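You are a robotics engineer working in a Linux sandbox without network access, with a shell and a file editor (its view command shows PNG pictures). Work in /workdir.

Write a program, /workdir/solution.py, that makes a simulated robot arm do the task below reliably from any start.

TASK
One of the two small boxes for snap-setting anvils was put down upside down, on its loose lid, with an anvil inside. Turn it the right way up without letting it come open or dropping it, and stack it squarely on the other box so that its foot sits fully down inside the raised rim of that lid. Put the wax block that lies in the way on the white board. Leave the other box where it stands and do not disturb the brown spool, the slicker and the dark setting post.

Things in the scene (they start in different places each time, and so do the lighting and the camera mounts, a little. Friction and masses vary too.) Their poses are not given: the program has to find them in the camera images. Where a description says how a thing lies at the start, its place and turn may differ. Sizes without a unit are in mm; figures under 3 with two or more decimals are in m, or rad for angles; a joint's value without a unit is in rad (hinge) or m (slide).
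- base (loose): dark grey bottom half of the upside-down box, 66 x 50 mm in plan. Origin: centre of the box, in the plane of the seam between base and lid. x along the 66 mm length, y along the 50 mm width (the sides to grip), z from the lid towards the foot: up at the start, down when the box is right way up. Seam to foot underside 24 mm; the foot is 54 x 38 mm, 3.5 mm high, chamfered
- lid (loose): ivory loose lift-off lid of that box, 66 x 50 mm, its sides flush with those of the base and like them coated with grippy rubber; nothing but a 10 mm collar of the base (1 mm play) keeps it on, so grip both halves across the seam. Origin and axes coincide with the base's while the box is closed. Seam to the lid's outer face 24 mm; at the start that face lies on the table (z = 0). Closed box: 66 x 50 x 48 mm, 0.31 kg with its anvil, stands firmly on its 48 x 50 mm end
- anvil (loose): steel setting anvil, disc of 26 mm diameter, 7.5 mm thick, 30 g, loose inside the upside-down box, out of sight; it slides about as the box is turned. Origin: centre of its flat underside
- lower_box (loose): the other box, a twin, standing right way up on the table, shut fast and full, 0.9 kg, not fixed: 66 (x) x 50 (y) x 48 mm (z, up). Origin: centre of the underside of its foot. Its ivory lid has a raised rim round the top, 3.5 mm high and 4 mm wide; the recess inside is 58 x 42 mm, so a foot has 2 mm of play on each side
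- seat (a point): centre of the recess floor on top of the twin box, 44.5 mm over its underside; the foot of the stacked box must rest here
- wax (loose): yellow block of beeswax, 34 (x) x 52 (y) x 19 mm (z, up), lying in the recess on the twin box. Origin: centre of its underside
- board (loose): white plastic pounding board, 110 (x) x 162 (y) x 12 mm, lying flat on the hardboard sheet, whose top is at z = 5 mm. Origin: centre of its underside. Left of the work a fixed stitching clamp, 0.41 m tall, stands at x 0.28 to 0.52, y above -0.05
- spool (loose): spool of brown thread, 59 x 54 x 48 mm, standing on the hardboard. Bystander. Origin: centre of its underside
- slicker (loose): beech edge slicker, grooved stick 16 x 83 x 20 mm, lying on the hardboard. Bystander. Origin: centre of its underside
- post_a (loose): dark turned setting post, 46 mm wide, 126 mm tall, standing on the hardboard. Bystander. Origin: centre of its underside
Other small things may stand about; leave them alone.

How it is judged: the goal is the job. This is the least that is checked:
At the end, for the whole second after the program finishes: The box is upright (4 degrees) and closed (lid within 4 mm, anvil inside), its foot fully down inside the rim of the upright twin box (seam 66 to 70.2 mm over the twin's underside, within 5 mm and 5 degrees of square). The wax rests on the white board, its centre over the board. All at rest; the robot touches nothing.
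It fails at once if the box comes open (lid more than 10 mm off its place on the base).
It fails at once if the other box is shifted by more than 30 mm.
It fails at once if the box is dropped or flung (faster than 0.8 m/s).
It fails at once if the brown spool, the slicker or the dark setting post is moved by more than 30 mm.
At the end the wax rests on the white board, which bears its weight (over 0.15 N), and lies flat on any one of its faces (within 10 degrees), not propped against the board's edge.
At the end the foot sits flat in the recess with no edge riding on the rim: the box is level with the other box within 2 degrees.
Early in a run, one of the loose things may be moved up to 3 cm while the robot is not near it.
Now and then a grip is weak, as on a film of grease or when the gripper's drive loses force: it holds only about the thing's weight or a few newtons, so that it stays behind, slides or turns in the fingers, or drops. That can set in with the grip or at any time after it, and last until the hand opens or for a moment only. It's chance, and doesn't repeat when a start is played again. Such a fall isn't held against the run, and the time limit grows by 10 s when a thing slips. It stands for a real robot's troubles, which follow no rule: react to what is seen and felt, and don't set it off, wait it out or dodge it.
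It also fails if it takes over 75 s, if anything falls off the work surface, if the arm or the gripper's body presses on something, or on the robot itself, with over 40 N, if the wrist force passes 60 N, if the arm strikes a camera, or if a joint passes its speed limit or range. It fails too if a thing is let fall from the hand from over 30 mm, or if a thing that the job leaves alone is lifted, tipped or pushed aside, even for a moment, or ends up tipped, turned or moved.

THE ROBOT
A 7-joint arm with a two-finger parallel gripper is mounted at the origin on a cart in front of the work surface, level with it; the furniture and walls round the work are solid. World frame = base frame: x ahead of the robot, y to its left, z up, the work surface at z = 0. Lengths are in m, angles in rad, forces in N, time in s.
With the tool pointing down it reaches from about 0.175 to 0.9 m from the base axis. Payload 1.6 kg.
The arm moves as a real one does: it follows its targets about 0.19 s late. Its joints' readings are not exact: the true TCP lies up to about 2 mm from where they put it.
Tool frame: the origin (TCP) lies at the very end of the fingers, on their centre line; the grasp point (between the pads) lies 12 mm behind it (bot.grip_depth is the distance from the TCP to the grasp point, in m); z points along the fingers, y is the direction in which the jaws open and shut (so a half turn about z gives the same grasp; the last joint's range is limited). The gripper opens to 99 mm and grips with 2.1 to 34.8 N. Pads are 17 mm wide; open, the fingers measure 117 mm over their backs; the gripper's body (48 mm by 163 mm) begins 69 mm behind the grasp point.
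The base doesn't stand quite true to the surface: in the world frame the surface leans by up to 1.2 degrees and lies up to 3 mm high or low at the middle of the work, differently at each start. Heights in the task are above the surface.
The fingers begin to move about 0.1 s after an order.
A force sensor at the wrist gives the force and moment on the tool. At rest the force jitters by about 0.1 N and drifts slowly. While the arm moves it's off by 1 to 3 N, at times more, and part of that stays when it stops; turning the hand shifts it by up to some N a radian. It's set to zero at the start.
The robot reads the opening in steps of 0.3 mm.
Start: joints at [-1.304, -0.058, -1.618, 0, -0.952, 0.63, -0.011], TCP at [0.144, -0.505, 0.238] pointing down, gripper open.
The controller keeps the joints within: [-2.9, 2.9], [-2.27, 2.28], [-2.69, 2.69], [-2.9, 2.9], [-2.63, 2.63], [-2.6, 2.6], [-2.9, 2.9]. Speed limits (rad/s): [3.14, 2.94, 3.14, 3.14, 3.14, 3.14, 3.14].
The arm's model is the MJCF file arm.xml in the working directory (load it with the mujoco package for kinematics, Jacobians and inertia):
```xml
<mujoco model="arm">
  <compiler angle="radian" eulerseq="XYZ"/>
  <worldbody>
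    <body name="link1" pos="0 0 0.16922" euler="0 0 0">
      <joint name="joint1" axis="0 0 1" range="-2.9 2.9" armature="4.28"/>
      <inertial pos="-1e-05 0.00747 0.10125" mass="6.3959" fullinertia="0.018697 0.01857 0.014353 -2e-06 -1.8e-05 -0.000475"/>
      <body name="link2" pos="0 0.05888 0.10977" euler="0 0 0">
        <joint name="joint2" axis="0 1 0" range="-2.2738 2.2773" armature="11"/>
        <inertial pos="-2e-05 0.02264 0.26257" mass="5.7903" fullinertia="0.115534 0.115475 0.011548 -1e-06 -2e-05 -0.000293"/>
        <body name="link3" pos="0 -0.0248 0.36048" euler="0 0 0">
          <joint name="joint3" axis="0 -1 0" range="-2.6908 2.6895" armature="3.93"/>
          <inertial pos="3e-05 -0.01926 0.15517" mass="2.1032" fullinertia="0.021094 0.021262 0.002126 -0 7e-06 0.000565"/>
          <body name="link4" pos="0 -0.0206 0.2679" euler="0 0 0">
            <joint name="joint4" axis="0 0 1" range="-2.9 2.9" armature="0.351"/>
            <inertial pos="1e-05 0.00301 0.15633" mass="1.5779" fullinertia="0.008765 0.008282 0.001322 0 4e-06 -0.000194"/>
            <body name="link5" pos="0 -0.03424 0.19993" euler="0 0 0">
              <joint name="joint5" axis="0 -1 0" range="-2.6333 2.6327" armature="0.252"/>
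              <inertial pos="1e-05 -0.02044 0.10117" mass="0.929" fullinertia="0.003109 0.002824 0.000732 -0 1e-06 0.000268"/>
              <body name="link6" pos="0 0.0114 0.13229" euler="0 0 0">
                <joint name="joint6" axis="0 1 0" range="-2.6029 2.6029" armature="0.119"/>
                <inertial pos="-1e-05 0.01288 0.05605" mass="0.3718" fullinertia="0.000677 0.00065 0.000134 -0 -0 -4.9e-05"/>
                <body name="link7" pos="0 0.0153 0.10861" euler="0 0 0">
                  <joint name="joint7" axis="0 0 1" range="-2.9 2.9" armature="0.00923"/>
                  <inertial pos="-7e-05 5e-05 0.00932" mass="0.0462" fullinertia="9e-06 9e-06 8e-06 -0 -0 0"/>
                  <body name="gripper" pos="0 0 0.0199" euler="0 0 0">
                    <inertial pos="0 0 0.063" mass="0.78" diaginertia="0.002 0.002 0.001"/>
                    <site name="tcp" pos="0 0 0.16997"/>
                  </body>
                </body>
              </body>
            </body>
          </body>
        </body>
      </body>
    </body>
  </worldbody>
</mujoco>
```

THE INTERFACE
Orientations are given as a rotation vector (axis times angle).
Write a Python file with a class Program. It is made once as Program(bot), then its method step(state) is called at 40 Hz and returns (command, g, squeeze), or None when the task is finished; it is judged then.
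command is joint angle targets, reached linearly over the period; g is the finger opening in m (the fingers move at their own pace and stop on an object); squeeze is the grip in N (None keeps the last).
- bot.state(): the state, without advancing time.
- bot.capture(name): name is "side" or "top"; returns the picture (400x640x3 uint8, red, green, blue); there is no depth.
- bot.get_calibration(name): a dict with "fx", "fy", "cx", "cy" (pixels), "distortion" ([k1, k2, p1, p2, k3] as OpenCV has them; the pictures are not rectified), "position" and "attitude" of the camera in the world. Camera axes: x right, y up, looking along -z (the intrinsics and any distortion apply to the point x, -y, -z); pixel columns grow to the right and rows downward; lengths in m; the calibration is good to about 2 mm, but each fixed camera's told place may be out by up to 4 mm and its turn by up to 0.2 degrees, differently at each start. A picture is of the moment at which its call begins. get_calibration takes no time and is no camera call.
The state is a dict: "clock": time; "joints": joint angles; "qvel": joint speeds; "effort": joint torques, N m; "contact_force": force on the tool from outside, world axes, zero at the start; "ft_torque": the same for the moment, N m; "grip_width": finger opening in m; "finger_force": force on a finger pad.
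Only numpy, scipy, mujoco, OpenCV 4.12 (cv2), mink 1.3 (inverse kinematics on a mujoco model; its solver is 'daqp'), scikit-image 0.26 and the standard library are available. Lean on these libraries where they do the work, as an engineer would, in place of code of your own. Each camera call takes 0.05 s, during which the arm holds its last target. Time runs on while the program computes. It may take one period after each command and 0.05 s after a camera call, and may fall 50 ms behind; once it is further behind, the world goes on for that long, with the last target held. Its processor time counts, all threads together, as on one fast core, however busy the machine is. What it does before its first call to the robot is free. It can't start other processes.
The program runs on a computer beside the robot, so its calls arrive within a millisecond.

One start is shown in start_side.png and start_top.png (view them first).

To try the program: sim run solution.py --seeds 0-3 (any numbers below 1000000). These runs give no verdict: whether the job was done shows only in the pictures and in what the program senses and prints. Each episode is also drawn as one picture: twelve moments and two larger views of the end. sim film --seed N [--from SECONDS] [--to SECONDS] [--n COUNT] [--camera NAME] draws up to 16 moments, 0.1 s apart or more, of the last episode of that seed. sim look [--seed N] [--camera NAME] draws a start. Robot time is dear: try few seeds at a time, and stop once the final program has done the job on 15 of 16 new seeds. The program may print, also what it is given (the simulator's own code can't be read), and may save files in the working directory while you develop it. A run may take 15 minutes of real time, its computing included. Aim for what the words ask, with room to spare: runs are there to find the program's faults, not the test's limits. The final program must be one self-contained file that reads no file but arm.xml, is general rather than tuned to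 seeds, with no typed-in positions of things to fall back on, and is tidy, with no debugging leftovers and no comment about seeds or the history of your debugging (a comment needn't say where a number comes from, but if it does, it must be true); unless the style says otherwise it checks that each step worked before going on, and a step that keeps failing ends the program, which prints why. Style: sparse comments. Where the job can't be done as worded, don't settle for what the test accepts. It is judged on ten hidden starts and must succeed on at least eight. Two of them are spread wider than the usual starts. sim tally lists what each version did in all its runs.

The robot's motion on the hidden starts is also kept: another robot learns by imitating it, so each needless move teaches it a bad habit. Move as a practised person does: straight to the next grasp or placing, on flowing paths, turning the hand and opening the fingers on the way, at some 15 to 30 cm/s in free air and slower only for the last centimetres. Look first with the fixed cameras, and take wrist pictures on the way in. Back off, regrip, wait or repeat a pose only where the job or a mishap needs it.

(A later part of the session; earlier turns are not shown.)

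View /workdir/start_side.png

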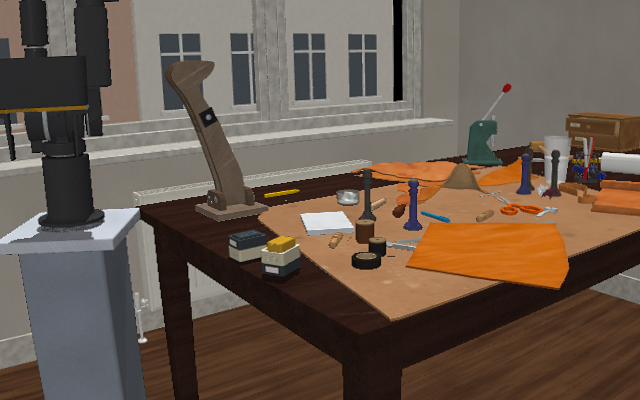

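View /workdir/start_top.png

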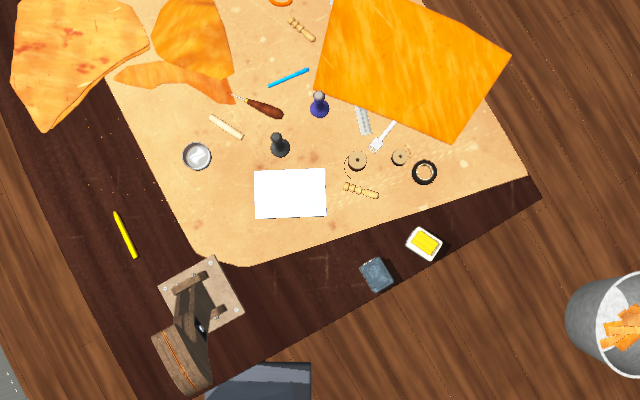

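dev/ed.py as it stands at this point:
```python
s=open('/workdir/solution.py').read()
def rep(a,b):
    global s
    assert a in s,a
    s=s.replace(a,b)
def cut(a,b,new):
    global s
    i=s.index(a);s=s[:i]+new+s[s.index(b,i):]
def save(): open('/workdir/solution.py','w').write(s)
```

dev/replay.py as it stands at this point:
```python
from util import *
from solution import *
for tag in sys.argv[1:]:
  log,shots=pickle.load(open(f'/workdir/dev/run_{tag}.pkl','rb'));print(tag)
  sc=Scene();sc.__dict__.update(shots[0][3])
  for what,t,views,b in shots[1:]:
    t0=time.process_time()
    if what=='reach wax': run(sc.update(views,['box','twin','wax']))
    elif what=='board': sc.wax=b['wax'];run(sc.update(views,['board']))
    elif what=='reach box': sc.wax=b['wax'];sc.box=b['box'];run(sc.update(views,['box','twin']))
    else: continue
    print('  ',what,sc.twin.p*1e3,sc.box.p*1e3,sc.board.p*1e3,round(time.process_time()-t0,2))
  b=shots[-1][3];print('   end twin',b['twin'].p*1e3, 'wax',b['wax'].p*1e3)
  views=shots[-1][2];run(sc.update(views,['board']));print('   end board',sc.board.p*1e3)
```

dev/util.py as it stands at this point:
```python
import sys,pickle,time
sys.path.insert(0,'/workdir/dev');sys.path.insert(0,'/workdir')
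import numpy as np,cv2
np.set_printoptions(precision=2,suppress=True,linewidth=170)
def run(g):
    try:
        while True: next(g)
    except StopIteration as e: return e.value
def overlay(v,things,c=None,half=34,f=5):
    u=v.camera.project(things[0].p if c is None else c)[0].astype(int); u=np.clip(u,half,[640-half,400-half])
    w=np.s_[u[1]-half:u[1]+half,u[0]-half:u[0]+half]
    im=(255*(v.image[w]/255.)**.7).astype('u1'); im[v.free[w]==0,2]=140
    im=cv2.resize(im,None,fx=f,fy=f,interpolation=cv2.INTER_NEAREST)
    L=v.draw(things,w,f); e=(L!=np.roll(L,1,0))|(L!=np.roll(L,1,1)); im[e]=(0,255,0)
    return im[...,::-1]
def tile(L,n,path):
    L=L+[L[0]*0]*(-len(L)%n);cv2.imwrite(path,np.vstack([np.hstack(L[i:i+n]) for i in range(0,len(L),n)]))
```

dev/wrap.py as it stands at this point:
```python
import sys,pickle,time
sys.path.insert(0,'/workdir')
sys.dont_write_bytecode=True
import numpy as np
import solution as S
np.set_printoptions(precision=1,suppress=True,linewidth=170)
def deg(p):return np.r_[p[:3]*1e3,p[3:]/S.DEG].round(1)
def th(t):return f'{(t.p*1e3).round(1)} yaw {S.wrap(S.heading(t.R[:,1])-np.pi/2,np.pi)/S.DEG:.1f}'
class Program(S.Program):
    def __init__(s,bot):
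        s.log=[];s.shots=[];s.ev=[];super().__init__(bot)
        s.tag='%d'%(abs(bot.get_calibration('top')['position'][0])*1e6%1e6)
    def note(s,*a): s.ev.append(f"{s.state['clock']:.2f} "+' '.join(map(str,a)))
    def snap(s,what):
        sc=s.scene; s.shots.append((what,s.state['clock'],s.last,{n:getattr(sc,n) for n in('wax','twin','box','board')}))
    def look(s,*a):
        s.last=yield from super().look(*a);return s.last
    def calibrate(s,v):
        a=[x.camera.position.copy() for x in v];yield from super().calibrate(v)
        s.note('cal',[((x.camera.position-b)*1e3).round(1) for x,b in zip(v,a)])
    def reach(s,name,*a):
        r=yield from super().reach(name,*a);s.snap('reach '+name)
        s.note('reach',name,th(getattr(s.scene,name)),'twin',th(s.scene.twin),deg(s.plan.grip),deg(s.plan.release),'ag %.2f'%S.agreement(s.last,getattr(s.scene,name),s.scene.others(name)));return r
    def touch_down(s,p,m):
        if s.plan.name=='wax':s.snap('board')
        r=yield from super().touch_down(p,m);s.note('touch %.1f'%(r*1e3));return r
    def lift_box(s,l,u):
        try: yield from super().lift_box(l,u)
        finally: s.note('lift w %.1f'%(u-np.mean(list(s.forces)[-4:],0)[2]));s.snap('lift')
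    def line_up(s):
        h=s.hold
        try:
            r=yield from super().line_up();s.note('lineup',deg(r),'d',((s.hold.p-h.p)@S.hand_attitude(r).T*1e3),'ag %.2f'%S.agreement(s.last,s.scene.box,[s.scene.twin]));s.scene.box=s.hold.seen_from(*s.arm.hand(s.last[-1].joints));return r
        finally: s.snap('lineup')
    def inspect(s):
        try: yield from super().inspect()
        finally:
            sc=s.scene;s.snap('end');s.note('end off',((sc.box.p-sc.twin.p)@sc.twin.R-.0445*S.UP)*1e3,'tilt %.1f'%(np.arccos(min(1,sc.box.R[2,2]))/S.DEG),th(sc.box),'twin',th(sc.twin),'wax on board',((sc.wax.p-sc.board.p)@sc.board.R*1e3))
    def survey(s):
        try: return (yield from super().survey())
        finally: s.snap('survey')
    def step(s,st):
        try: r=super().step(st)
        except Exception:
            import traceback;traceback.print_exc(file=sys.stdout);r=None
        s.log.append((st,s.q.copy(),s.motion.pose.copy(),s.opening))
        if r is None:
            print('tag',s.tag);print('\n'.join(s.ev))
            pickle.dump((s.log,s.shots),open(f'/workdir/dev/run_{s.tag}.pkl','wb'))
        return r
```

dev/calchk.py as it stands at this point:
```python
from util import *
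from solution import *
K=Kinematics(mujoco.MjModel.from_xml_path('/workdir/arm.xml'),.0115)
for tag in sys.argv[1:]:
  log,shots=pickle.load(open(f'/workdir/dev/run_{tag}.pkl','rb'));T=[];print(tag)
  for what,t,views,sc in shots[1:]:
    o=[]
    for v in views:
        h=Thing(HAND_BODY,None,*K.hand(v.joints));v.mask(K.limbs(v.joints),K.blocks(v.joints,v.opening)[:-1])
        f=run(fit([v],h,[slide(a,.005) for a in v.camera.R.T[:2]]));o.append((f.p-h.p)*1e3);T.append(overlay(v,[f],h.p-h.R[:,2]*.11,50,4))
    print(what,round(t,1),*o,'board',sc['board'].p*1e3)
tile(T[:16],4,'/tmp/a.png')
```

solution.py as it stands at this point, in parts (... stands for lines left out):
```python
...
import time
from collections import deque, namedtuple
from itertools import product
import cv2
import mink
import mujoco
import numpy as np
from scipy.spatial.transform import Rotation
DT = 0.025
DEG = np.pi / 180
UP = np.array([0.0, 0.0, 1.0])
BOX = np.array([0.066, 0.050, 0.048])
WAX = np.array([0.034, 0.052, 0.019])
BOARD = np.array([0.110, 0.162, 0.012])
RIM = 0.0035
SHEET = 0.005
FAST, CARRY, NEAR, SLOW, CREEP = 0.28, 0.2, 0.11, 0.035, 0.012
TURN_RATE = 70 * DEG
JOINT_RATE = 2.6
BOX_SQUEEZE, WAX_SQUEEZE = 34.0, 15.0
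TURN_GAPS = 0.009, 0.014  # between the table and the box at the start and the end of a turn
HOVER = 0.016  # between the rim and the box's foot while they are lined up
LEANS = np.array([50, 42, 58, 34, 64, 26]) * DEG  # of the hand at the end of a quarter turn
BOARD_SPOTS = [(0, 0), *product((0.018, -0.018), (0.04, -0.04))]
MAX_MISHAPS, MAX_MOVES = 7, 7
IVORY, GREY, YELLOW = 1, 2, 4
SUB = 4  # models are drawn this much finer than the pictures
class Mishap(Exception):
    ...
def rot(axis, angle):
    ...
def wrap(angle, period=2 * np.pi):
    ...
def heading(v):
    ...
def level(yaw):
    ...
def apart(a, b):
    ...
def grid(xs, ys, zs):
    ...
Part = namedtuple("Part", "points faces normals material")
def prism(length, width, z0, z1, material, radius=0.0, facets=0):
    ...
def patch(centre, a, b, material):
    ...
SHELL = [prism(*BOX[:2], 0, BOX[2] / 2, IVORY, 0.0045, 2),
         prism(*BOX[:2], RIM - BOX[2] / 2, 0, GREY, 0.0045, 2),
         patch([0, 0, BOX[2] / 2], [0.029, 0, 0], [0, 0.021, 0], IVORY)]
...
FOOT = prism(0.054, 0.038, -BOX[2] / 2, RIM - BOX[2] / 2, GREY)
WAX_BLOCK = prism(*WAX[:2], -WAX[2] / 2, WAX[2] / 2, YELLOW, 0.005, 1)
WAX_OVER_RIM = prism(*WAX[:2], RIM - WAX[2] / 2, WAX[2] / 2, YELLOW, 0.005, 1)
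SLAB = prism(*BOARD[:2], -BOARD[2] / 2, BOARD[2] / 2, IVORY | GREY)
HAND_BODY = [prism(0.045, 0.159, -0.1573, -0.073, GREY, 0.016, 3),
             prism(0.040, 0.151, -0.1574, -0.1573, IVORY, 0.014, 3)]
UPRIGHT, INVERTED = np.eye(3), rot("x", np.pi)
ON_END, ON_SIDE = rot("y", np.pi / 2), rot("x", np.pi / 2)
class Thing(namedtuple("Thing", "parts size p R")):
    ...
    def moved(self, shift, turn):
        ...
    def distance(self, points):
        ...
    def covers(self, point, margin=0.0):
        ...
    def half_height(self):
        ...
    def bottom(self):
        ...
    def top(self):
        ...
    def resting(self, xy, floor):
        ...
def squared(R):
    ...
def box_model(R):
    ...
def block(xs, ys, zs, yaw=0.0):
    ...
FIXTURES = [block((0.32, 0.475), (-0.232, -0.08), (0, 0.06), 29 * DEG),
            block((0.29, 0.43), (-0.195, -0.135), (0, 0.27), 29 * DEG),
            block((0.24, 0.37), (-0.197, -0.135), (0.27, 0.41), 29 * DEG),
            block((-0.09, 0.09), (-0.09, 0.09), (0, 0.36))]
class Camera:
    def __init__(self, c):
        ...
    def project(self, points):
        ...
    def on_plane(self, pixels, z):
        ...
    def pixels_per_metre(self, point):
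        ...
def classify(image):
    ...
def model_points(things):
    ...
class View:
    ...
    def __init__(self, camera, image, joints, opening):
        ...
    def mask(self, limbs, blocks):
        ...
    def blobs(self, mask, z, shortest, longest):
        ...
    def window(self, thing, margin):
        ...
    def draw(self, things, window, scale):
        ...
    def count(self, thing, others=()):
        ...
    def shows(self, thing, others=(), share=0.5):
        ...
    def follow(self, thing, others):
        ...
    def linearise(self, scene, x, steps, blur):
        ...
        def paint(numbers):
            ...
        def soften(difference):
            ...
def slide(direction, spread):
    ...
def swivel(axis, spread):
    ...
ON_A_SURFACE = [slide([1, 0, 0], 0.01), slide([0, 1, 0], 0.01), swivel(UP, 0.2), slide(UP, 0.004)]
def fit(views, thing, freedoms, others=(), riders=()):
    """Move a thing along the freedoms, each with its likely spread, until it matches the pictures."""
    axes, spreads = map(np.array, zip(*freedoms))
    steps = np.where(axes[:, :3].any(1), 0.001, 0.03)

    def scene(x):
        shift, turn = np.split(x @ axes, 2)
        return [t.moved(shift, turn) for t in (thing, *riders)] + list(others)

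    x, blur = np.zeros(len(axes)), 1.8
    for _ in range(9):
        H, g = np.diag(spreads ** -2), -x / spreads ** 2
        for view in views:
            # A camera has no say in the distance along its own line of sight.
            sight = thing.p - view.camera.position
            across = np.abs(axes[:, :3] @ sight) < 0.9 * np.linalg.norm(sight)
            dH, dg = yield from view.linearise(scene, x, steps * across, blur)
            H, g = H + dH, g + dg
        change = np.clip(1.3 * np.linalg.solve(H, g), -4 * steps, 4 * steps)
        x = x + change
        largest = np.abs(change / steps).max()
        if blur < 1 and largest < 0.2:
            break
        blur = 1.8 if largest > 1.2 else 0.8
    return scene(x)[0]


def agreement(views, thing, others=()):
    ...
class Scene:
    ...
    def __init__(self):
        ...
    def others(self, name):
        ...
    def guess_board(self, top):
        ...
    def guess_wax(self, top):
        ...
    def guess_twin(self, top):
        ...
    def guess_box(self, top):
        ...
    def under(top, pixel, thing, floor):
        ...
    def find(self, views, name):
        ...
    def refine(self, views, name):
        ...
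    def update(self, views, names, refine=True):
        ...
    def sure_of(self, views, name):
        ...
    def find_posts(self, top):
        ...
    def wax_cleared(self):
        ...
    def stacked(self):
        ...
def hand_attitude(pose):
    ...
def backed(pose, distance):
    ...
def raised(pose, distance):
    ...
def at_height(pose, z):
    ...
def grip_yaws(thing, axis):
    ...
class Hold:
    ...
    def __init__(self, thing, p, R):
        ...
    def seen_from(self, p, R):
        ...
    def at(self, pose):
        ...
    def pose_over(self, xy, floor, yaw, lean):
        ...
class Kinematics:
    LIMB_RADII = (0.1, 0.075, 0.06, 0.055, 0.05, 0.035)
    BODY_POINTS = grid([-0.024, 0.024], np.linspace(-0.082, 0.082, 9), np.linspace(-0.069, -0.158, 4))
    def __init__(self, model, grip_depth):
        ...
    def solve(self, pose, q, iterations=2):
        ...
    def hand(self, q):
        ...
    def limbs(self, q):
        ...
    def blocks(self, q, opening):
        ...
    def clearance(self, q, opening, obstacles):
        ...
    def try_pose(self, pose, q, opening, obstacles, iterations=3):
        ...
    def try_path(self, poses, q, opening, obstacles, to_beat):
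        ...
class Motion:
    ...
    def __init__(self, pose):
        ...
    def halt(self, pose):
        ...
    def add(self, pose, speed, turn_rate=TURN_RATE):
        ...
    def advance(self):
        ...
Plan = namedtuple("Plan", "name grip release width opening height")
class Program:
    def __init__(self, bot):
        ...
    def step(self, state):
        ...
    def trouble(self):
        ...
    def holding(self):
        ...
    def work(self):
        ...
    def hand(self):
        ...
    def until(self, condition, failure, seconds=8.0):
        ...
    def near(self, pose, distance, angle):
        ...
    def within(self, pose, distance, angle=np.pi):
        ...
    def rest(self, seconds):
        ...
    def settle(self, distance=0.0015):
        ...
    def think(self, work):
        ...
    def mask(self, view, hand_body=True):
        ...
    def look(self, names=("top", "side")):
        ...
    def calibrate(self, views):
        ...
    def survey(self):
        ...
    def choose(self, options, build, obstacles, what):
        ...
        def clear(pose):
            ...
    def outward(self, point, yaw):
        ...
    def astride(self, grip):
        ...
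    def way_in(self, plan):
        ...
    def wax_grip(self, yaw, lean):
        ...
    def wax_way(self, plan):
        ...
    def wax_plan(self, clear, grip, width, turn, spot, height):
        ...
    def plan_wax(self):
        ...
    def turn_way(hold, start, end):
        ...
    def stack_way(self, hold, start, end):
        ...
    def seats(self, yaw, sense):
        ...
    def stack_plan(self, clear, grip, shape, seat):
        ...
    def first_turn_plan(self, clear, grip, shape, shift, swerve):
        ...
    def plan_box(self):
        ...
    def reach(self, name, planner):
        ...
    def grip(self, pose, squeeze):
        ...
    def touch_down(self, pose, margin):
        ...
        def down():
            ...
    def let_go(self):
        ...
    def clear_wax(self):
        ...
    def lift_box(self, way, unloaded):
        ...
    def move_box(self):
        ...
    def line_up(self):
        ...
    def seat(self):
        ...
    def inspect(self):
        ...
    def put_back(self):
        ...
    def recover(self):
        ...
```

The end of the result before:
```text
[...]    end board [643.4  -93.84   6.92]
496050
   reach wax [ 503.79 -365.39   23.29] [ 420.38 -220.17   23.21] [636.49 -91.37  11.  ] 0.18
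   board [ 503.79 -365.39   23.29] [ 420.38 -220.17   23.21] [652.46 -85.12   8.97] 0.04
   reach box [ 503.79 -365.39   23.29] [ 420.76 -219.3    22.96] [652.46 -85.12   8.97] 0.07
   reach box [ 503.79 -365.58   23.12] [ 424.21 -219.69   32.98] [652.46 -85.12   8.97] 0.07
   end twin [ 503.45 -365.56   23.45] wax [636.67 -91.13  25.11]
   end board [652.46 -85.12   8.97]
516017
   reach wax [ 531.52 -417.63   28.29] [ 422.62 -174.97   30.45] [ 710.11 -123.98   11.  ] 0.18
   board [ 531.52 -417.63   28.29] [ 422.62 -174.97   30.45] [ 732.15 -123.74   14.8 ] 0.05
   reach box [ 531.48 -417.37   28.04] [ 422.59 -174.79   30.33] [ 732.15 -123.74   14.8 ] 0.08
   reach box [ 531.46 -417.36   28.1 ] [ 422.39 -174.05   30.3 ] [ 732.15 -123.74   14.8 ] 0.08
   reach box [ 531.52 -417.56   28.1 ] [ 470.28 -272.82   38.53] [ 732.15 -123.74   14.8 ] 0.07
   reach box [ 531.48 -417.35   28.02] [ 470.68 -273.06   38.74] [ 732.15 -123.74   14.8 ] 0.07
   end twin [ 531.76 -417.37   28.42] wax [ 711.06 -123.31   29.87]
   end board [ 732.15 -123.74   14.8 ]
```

```bash
cd /workdir/dev; python - <<'E'
from ed import *
rep('''    steps = np.where(axes[:, :3].any(1), 0.001, 0.03)
''','''    steps = np.where(axes[:, :3].any(1), 0.001, 0.03)
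    views = [view for view in views if view.shows(thing, others, 0.3)]
''')
save()
E
cd ..; python dev/replay.py 501075 | head -6; sed -i 's/def lift_box(s,l,u):/def lift_box(s,l,u):\n        s.last=[]/; s/^for what,t,views,sc in shots\[1:\]:/&/' dev/wrap.py;  sim run dev/wrap.py --seeds 30-35
```

```text
501075
   reach wax [ 478.93 -201.35   24.71] [ 484.4  -325.93   24.  ] [ 640.57 -149.4    11.  ] 0.14
   board [ 478.93 -201.35   24.71] [ 484.4  -325.93   24.  ] [ 623.34 -154.46   12.33] 0.08
   reach box [ 478.93 -201.35   24.71] [ 481.44 -323.1    21.47] [ 623.34 -154.46   12.33] 0.06
   reach box [ 478.74 -201.3    24.71] [ 480.94 -326.82   28.33] [ 623.34 -154.46   12.33] 0.07
   reach box [ 478.74 -201.3    24.71] [ 479.89 -326.9    30.67] [ 623.34 -154.46   12.33] 0.11
seed 30: ran (30.57 s)
  peaks (forces smoothed over 0.04 s; joint_speed as a share of its limit): {'wrist_N': 9.04, 'joint_speed': 0.46}
  printed:
    At 16.8 s: the grip on the box went weak.
    The box does not sit fully down in the rim.
    Done: the box is stacked and the wax is on the board.
    tag 458894
    1.93 cal [array([2.5, 4.6, 0.3]), array([-0.8, -0.2, -1.2])]
    2.10 reach wax [ 514.3 -377.9   51.6] yaw -50.6 twin [ 514.9 -381.2   21.6] yaw 42.7 [ 509.7 -386.    65.  -140.6   25. ] [ 607.9 -146.    37.5 -140.6   25. ] ag 0.79
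    5.95 touch -0.9
    9.07 reach box [ 443.5 -256.7   19.4] yaw 55.4 twin [ 514.4 -381.3   21.3] yaw 42.4 [ 443.3 -256.9   19.5   55.4   26. ] [ 443.3 -256.9   28.5   55.4  -64. ] ag 0.91
    10.95 lift w 2.8
    12.93 touch 5.4
    13.38 reach box [ 441.1 -256.5   30.3] yaw 54.4 twin [ 514.3 -381.2   21.2] yaw 42.3 [ 443.7 -257.1   33.8   55.5   26. ] [ 514.4 -381.3   65.8   42.4  -64. ] ag 0.90
    15.72 lift w 3.0
    17.98 touch 5.8
    18.98 reach box [ 443.1 -259.3   21.2] yaw 54.4 twin [ 514.4 -381.2   21.2] yaw 42.4 [ 443.  -259.3   21.2   54.5  -50. ] [ 514.3 -381.2   65.7   42.4  -50. ] ag 0.92
    20.15 lift w 2.2
    21.85 lineup [ 514.4 -383.    66.8   42.3  -50. ] d [-0.   1.8 -0.6] ag 0.91
    22.85 touch -0.0
    24.18 end off [-1.6 -1.1 -0.5] tilt 0.0 [ 514.6 -383.2   65.5] yaw 42.5 twin [ 515.1 -381.3   21.5] yaw 42.4 wax on board [18.4 11.6 13.9]
    24.43 reach box [ 514.2 -382.4   66. ] yaw 42.6 twin [ 515.  -381.3   21.7] yaw 42.4 [ 514.6 -383.2   65.5   42.5  -50. ] [ 515.1 -381.3   66.    42.4  -50. ] ag 0.93
    26.52 lift w 2.9
    26.93 lineup [ 514.8 -382.2   66.2   42.4  -50. ] d [0.2 0.9 0.1] ag 0.93
    27.95 touch 0.1
    29.27 end off [-0.2 -0.8 -0.5] tilt 2.5 [ 515.4 -382.    65.6] yaw 42.4 twin [ 515.  -381.2   21.7] yaw 42.4 wax on board [18.4 11.6 13.9]
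seed 31: ran (23.97 s)
  peaks (forces smoothed over 0.04 s; joint_speed as a share of its limit): {'wrist_N': 12.73, 'joint_speed': 0.41}
  printed:
    At 19.2 s: the box has turned in the hand.
    Done: the box is stacked and the wax is on the board.
    tag 453711
    2.08 cal [array([-3.8,  0.3, -0.6]), array([4.1, 0. , 1.8])]
    2.38 reach wax [ 395.9 -154.3   48.5] yaw -49.4 twin [ 395.1 -151.2   18.5] yaw 36.9 [ 397.6 -156.3   65.  -139.1   25. ] [ 639.   -72.9   37.5 -139.1   25. ] ag 0.83
    6.22 touch 0.5
    8.20 reach box [ 523.9 -358.3   20.2] yaw 74.8 twin [ 395.2 -151.4   18.3] yaw 37.2 [ 523.9 -358.3   20.2 -105.2  -32. ] [ 523.9 -358.3   29.2 -130.2   58. ] ag 0.80
    10.05 lift w 3.2
    12.05 touch 5.4
    12.53 reach box [ 523.4 -359.    30.2] yaw 48.0 twin [ 395.4 -151.1   18.3] yaw 37.2 [ 524.5 -358.3   34.6 -130.1  -40. ] [ 395.2 -151.4   62.8 -142.8   50. ] ag 0.90
    15.00 lift w 3.3
    20.77 touch -0.9
    22.68 end off [ 1.8 -0.2 -0.5] tilt 1.7 [ 396.8 -150.2   62.9] yaw 37.0 twin [ 395.3 -151.1   19. ] yaw 35.9 wax on board [-15.4  14.7  17.7]
seed 32: stopped at 51.30 s: the program stopped with an error, or used up its computing time (51.3 s)
  peaks (forces smoothed over 0.04 s; joint_speed as a share of its limit): {'wrist_N': 9.98, 'joint_speed': 0.41}
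  printed:
    Traceback (most recent call last):
      File "/workdir/dev/wrap.py", line 50, in step
        pickle.dump((s.log,s.shots),open(f'/workdir/dev/run_{s.tag}.pkl','wb'))
        ~~~~~~~~~~~^^^^^^^^^^^^^^^^^^^^^^^^^^^^^^^^^^^^^^^^^^^^^^^^^^^^^^^^^^^^
    OSError: [Errno 27] File too large
    At 18.9 s: the box has turned in the hand.
    The box does not sit fully down in the rim.
    At 26.6 s: the box has turned in the hand.
    The box does not sit fully down in the rim.
    At 34.0 s: the box has turned in the hand.
    The box does not sit fully down in the rim.
    The box does not sit fully down in the rim.
    At 47.9 s: the box has turned in the hand.
    Done: the box is stacked and the wax is on the board.
    tag 492296
    2.12 cal [array([-1.2, -2.8, -0.1]), array([-0.8, -0.8, -3.3])]
    2.35 reach wax [ 436.8 -167.6   51.4] yaw -25.2 twin [ 434.9 -165.9   21.4] yaw 64.8 [ 436.4 -167.2   65.  -114.9   25. ] [ 600.4  -86.2   37.5 -114.9   25. ] ag 0.81
    5.97 touch -0.5
    8.03 reach box [ 541.9 -435.6   22.3] yaw 59.9 twin [ 435.1 -165.2   21.2] yaw 64.7 [ 542.  -435.6   22.3 -120.1  -40. ] [ 542.  -435.6   31.3 -120.1   50. ] ag 0.92
    9.88 lift w 3.6
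    11.38 touch 8.4
    11.88 reach box [ 537.9 -437.2   31.9] yaw 59.0 twin [ 435.  -165.2   21.2] yaw 64.6 [ 539.6 -437.2   39.6 -120.3  -40. ] [ 435.1 -165.2   65.7 -115.3   50. ] ag 0.91
    14.15 lift w 3.0
    20.48 touch -2.1
    22.35 end off [ 0.1  1.  -0.9] tilt 0.0 [ 434.7 -164.7   65.4] yaw 64.5 twin [ 435.6 -165.2   21.8] yaw 63.5 wax on board [19.6 -1.5 16.8]
    22.65 reach box [ 434.7 -163.8   65.8] yaw 64.4 twin [ 435.5 -165.2   21.8] yaw 63.5 [ 434.7 -164.7   65.4 -115.5   50. ] [ 435.6 -165.2   66.3 -116.5   50. ] ag 0.91
    24.75 lift w 3.1
    28.07 touch -0.7
    30.00 end off [-1.5  0.3 -0.6] tilt 0.0 [ 434.4 -166.5   65.5] yaw 63.9 twin [ 435.3 -165.2   21.5] yaw 63.6 wax on board [19.6 -1.5 16.9]
    30.27 reach box [ 434.6 -166.    65.8] yaw 63.6 twin [ 435.3 -165.2   21.7] yaw 63.6 [ 434.4 -166.5   65.5 -116.1   50. ] [ 435.3 -165.2   66.  -116.4   50. ] ag 0.91
    32.35 lift w 2.4
    35.60 touch -1.8
    37.52 end off [ 7.7  1.4 -0.3] tilt 0.0 [ 438.7 -157.8   67.3] yaw 63.4 twin [ 436.2 -165.2   23.1] yaw 61.4 wax on board [19.6 -1.5 16.9]
    37.83 reach box [ 437.3 -158.4   67.1] yaw 64.0 twin [ 436.4 -165.2   23.7] yaw 60.6 [ 438.7 -157.8   67.3 -116.6   50. ] [ 436.2 -165.2   67.6 -118.6   50. ] ag 0.91
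    39.83 lift w 2.8
    41.15 lineup [ 437.9 -168.6   67.8 -119.5   43.9] d [-1.5  3.4  0.7] ag 0.90
    42.17 touch -0.6
    43.58 end off [-2.5  0.6  0.8] tilt 0.0 [ 434.7 -167.1   66.8] yaw 60.9 twin [ 436.4 -165.2   21.5] yaw 60.6 wax on board [19.6 -1.5 16.9]
    43.85 reach box [ 434.1 -166.3   66.9] yaw 61.2 twin [ 435.3 -165.2   21.7] yaw 63.6 [ 434.7 -167.1   66.8 -119.1   50. ] [ 436.4 -165.2   66.  -119.4   50. ] ag 0.91
    45.95 lift w 3.0
    49.48 touch -1.6
    51.30 end off [ 1.5 -1.  -0.7] tilt 1.2 [ 437.1 -164.4   65.6] yaw 64.9 twin [ 435.5 -165.2   21.8] yaw 62.9 wax on board [19.7 -1.6 16.9]
seed 33: ran (22.37 s)
  peaks (forces smoothed over 0.04 s; joint_speed as a share of its limit): {'wrist_N': 9.91, 'joint_speed': 0.51}
  printed:
    Done: the box is stacked and the wax is on the board.
    tag 533151
    1.98 cal [array([0.1, 1.5, 0. ]), array([ 0.6, -0.1, -0.3])]
    2.17 reach wax [ 420.1 -200.9   55.8] yaw -28.5 twin [ 420.5 -199.1   25.8] yaw 62.3 [ 417.8 -204.5   65.  -117.    25. ] [ 665.2 -175.3   37.5 -117.    25. ] ag 0.74
    6.20 touch -2.4
    7.97 reach box [ 515.9 -349.9   24.5] yaw 56.9 twin [ 420.3 -198.9   24.8] yaw 62.1 [ 515.7 -349.5   24.3 -123.   -40. ] [ 515.7 -349.5   33.3 -123.    50. ] ag 0.92
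    9.82 lift w 4.0
    11.75 touch 5.8
    12.25 reach box [ 516.5 -350.1   33.4] yaw 57.1 twin [ 420.4 -199.    24.8] yaw 62.2 [ 516.3 -349.4   39.3 -122.9  -40. ] [ 420.3 -198.9   69.3 -117.9   50. ] ag 0.89
    14.57 lift w 3.6
    18.68 lineup [ 421.6 -200.2   77.  -117.9   50.3] d [-1.2  1.2 -5.8] ag 0.90
    19.75 touch -0.7
    21.05 end off [-1.2 -1.  -0.4] tilt 1.3 [ 420.2 -200.4   69.3] yaw 62.1 twin [ 420.  -198.9   25.1] yaw 62.2 wax on board [ 3.1 18.5 15.5]
seed 34: ran (2.1 s)
  peaks (forces smoothed over 0.04 s; joint_speed as a share of its limit): {'wrist_N': 0.02, 'joint_speed': 0.0}
  printed:
    At 0.0 s: the board is not to be seen.
    At 0.0 s: the board is not to be seen.
    At 0.0 s: the board is not to be seen.
    At 0.0 s: the board is not to be seen.
    At 0.0 s: the board is not to be seen.
    At 0.0 s: the board is not to be seen.
    At 0.0 s: the board is not to be seen.
    At 0.0 s: the board is not to be seen.
    Giving up after 8 mishaps, the last being that the board is not to be seen.
    tag 519693
seed 35: ran (23.05 s)
  peaks (forces smoothed over 0.04 s; joint_speed as a share of its limit): {'wrist_N': 8.88, 'joint_speed': 0.44}
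  printed:
    At 18.8 s: the box has turned in the hand.
    Done: the box is stacked and the wax is on the board.
    tag 510085
    1.95 cal [array([1.7, 1.8, 0.2]), array([0.6, 0.8, 3.3])]
    2.15 reach wax [ 472.8 -286.1   53.9] yaw -29.6 twin [ 472.4 -286.    23.9] yaw 58.4 [ 469.  -290.1   65.  -119.6   25. ] [ 620.5  -88.4   37.5 -119.6   25. ] ag 0.85
    5.88 touch 0.5
    7.97 reach box [ 523.3 -447.8   22.9] yaw 72.1 twin [ 472.4 -286.    23.9] yaw 58.4 [ 524.5 -448.9   23.3 -110.   -40. ] [ 524.5 -448.9   32.3 -110.    50. ] ag 0.94
    9.85 lift w 3.4
    11.80 touch 5.3
    12.28 reach box [ 525.3 -449.4   32.1] yaw 69.8 twin [ 471.8 -286.1   23.9] yaw 59.5 [ 525.  -449.    37.2 -109.9  -40. ] [ 472.4 -286.    68.4 -121.6   50. ] ag 0.92
    14.60 lift w 3.3
    19.88 touch 3.4
    21.75 end off [-2.5 -0.8  0. ] tilt 0.7 [ 471.1 -288.6   68.9] yaw 60.4 twin [ 471.7 -286.1   24.4] yaw 58.3 wax on board [ 16.8 -11.8  16.8]
seed 30 drawn, picture: /workdir/pics/film_38_30.png
seed 31 drawn, picture: /workdir/pics/film_38_31.png
seed 32 drawn, picture: /workdir/pics/film_38_32.png
seed 33 drawn, picture: /workdir/pics/film_38_33.png
seed 35 drawn, picture: /workdir/pics/film_38_35.png
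6 run
```

```bash
cd /workdir; sim look --seed 34 --camera top; cat > dev/lu.py <<'E'
from util import *
from solution import *
K=Kinematics(mujoco.MjModel.from_xml_path('/workdir/arm.xml'),.0115)
T=[]
for tag in sys.argv[1:]:
  log,shots=pickle.load(open(f'/workdir/dev/run_{tag}.pkl','rb'));print(tag)
  for what,t,views,sc in shots[1:]:
    if what!='lineup':continue
    b,tw=sc['box'],sc['twin'];p,R=K.hand(views[-1].joints);u=np.cross(R[:,1],UP);b0=b._replace(R=squared(b.R),p=p)
    print(t,'lean',np.arccos(-R[2,2])/DEG,[round(v.count(b0,[tw])[1]/v.count(b0,[tw])[2],2) for v in views])
    for vs in (views,views[:1],views[1:]):
        f=run(fit(vs,b0,[slide(u,.004),slide(R[:,1],.002),slide(UP,.003),swivel(R[:,1],.05)],[tw]))
        print('   ',(f.p-p)*1e3,round(Rotation.from_matrix(f.R@b0.R.T).as_rotvec()@R[:,1]/DEG,1))
    f=run(fit(views,b0,[slide(u,.004),slide(R[:,1],.002),slide(UP,.003)],[tw]));print('    flat',(f.p-p)*1e3)
    T+=[overlay(v,[f,tw],half=30,f=7) for v in views]
tile(T[:16],4,'/tmp/a.png')
E
python dev/lu.py 453711 533151 510085 458894 496050 488061 501075
```

View /tmp/a.png

```text
picture: /workdir/pics/look_2.png
453711
19.25 lean 59.935046652671474 [np.float64(0.94), np.float64(0.46)]
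    [-0.73  1.28 -5.25] 10.0
    [-0.4   1.03  0.01] 10.1
    [-0.42 -0.94 -4.72] 8.6
    flat [-2.8  -0.61 -2.73]
533151
18.675 lean 50.89154242683476 [np.float64(0.9), np.float64(0.33)]
    [-1.18  1.42 -5.75] 2.8
    [-3.07 -2.34 -0.01] -6.7
    [-1.   -0.79 -5.81] 0.4
    flat [-1.63  0.43 -6.6 ]
510085
18.8 lean 49.994781044170885 [np.float64(0.97), np.float64(0.31)]
    [-0.4   1.14 -2.46] 3.2
    [ 0.05  1.67 -0.  ] 5.3
    [-0.61 -0.17 -3.08] 1.1
    flat [-0.85 -0.1  -3.51]
458894
16.75 lean 24.794964173736314 [np.float64(0.57)]
    [ 1.76  0.55 -2.68] 1.6
    [ 1.76  0.55 -2.68] 1.6
    [0. 0. 0.] 0.0
    flat [ 1.39  2.19 -3.03]
21.85 lean 50.00397133501206 [np.float64(0.86), np.float64(0.41)]
    [-0.08  1.77 -0.59] -0.7
    [-0.48  2.74  0.  ] -1.3
    [ 0.86 -1.26  0.18] -0.3
    flat [-0.2   1.52 -0.6 ]
26.925 lean 49.95809932700115 [np.float64(0.88), np.float64(0.41)]
    [0.24 1.2  0.09] -1.2
    [-0.28  1.74 -0.  ] -0.3
    [ 0.98  2.1  -0.34] -0.7
    flat [0.03 0.64 0.06]
496050
17.725 lean 41.95406990710089 [np.float64(0.74), np.float64(0.66)]
    [ 0.68  1.7  -5.41] -2.6
    [0.31 2.76 0.  ] -2.2
    [ 1.45  3.69 -6.13] -2.4
    flat [ 1.03  2.76 -4.64]
488061
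17.175 lean 49.95176764545888 [np.float64(0.94), np.float64(0.5)]
    [-1.73  0.77 -3.85] 0.9
    [-1.27  1.41 -0.  ] 4.6
    [-1.46 -1.27 -3.5 ] 0.6
    flat [-1.99  0.59 -3.49]
501075
18.35 lean 57.952560294829524 [np.float64(0.95), np.float64(0.3)]
    [-3.37 -0.83 -0.  ] -3.0
    [-3.37 -0.83 -0.  ] -3.0
    [0. 0. 0.] 0.0
    flat [-3.31 -0.36 -0.  ]
```

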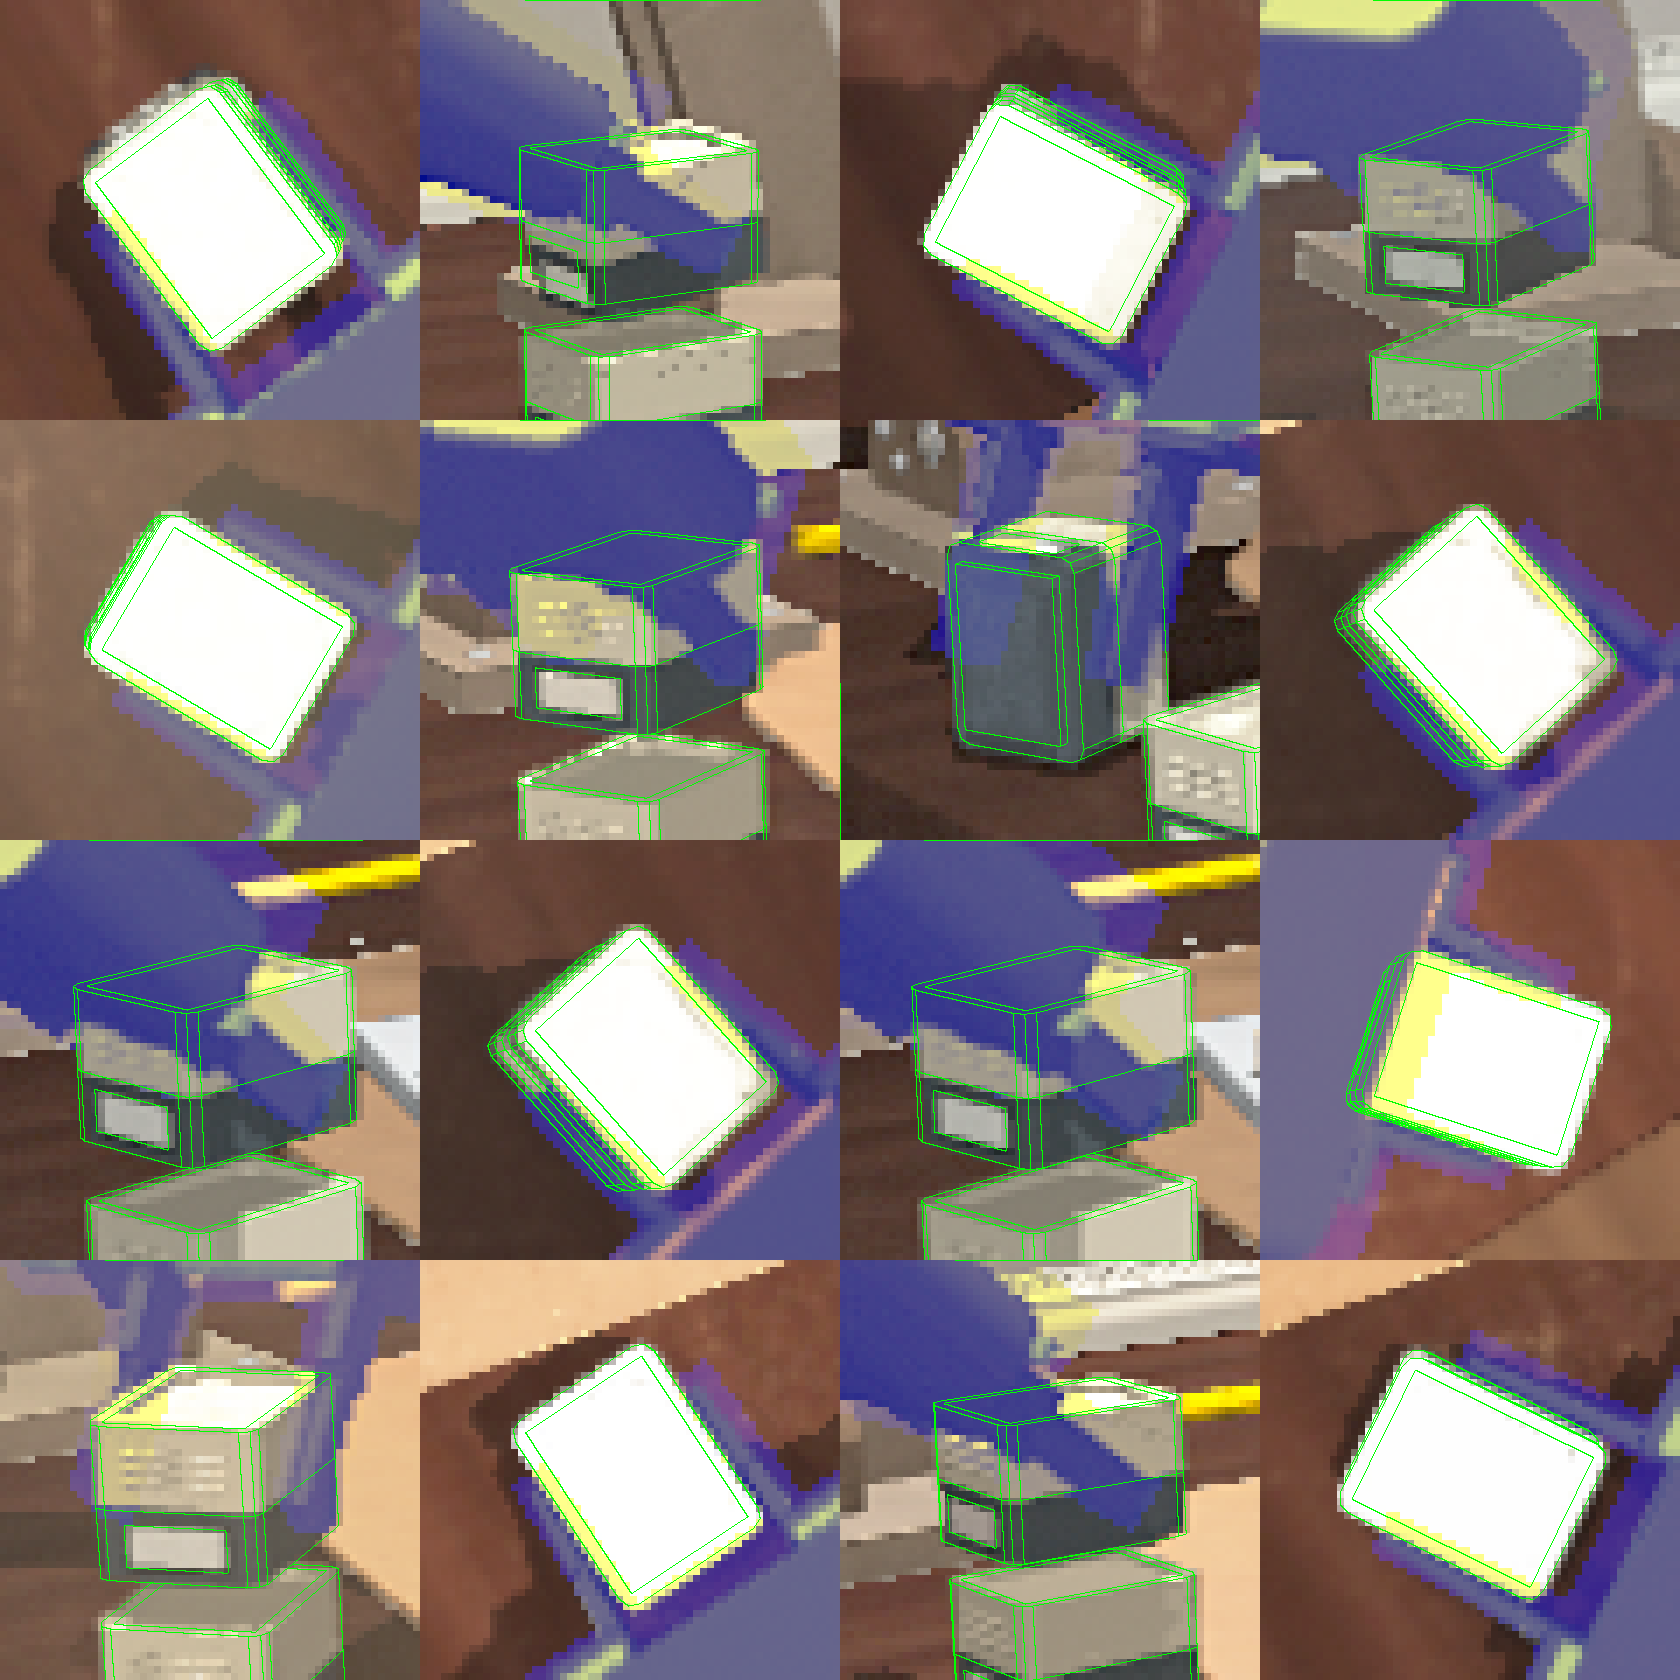

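View /workdir/pics/look_2.png

```bash
cd /workdir; python - <<'E'
import sys;sys.path.insert(0,'dev')
from util import *
from solution import *
log,shots=pickle.load(open('dev/run_519693.pkl','rb'));v=shots[0][2][0]
P=np.array([[0,0,0],[255,255,255],[255,120,60],[0,0,0],[0,255,255]],'u1')
cv2.imwrite('/tmp/a.png',np.vstack([P[v.material],v.image[...,::-1]]));print(v.image[185:215:5,230:360:16].tolist())
E
```

View /tmp/a.png

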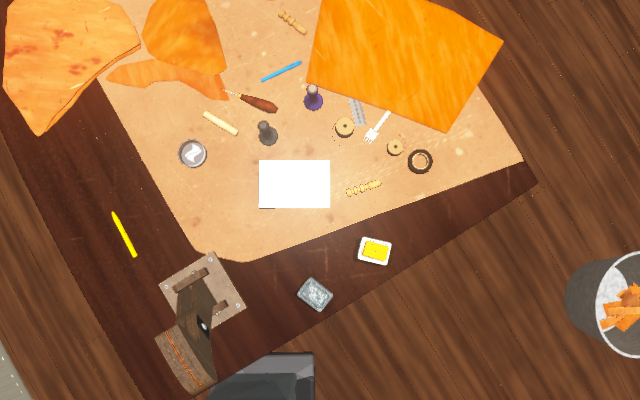

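```text
[[[240, 191, 135], [240, 192, 139], [255, 255, 255], [255, 255, 255], [255, 255, 255], [255, 255, 255], [255, 255, 255], [247, 213, 161], [248, 215, 159]], [[239, 188, 132], [239, 192, 139], [255, 255, 255], [255, 255, 255], [255, 255, 255], [255, 255, 255], [255, 255, 255], [247, 215, 163], [254, 230, 141]], [[240, 190, 135], [241, 196, 142], [255, 255, 255], [255, 255, 255], [255, 255, 255], [255, 255, 255], [255, 255, 255], [244, 208, 157], [244, 202, 147]], [[241, 192, 135], [242, 197, 144], [255, 255, 255], [255, 255, 255], [255, 255, 255], [255, 255, 255], [255, 255, 255], [245, 206, 153], [244, 202, 146]], [[242, 194, 137], [243, 198, 144], [255, 255, 255], [255, 255, 255], [255, 255, 255], [255, 255, 255], [255, 255, 255], [244, 202, 150], [244, 203, 147]], [[241, 192, 135], [243, 199, 145], [240, 193, 143], [242, 199, 151], [244, 208, 159], [247, 215, 166], [246, 209, 158], [243, 200, 146], [244, 202, 147]]]
```

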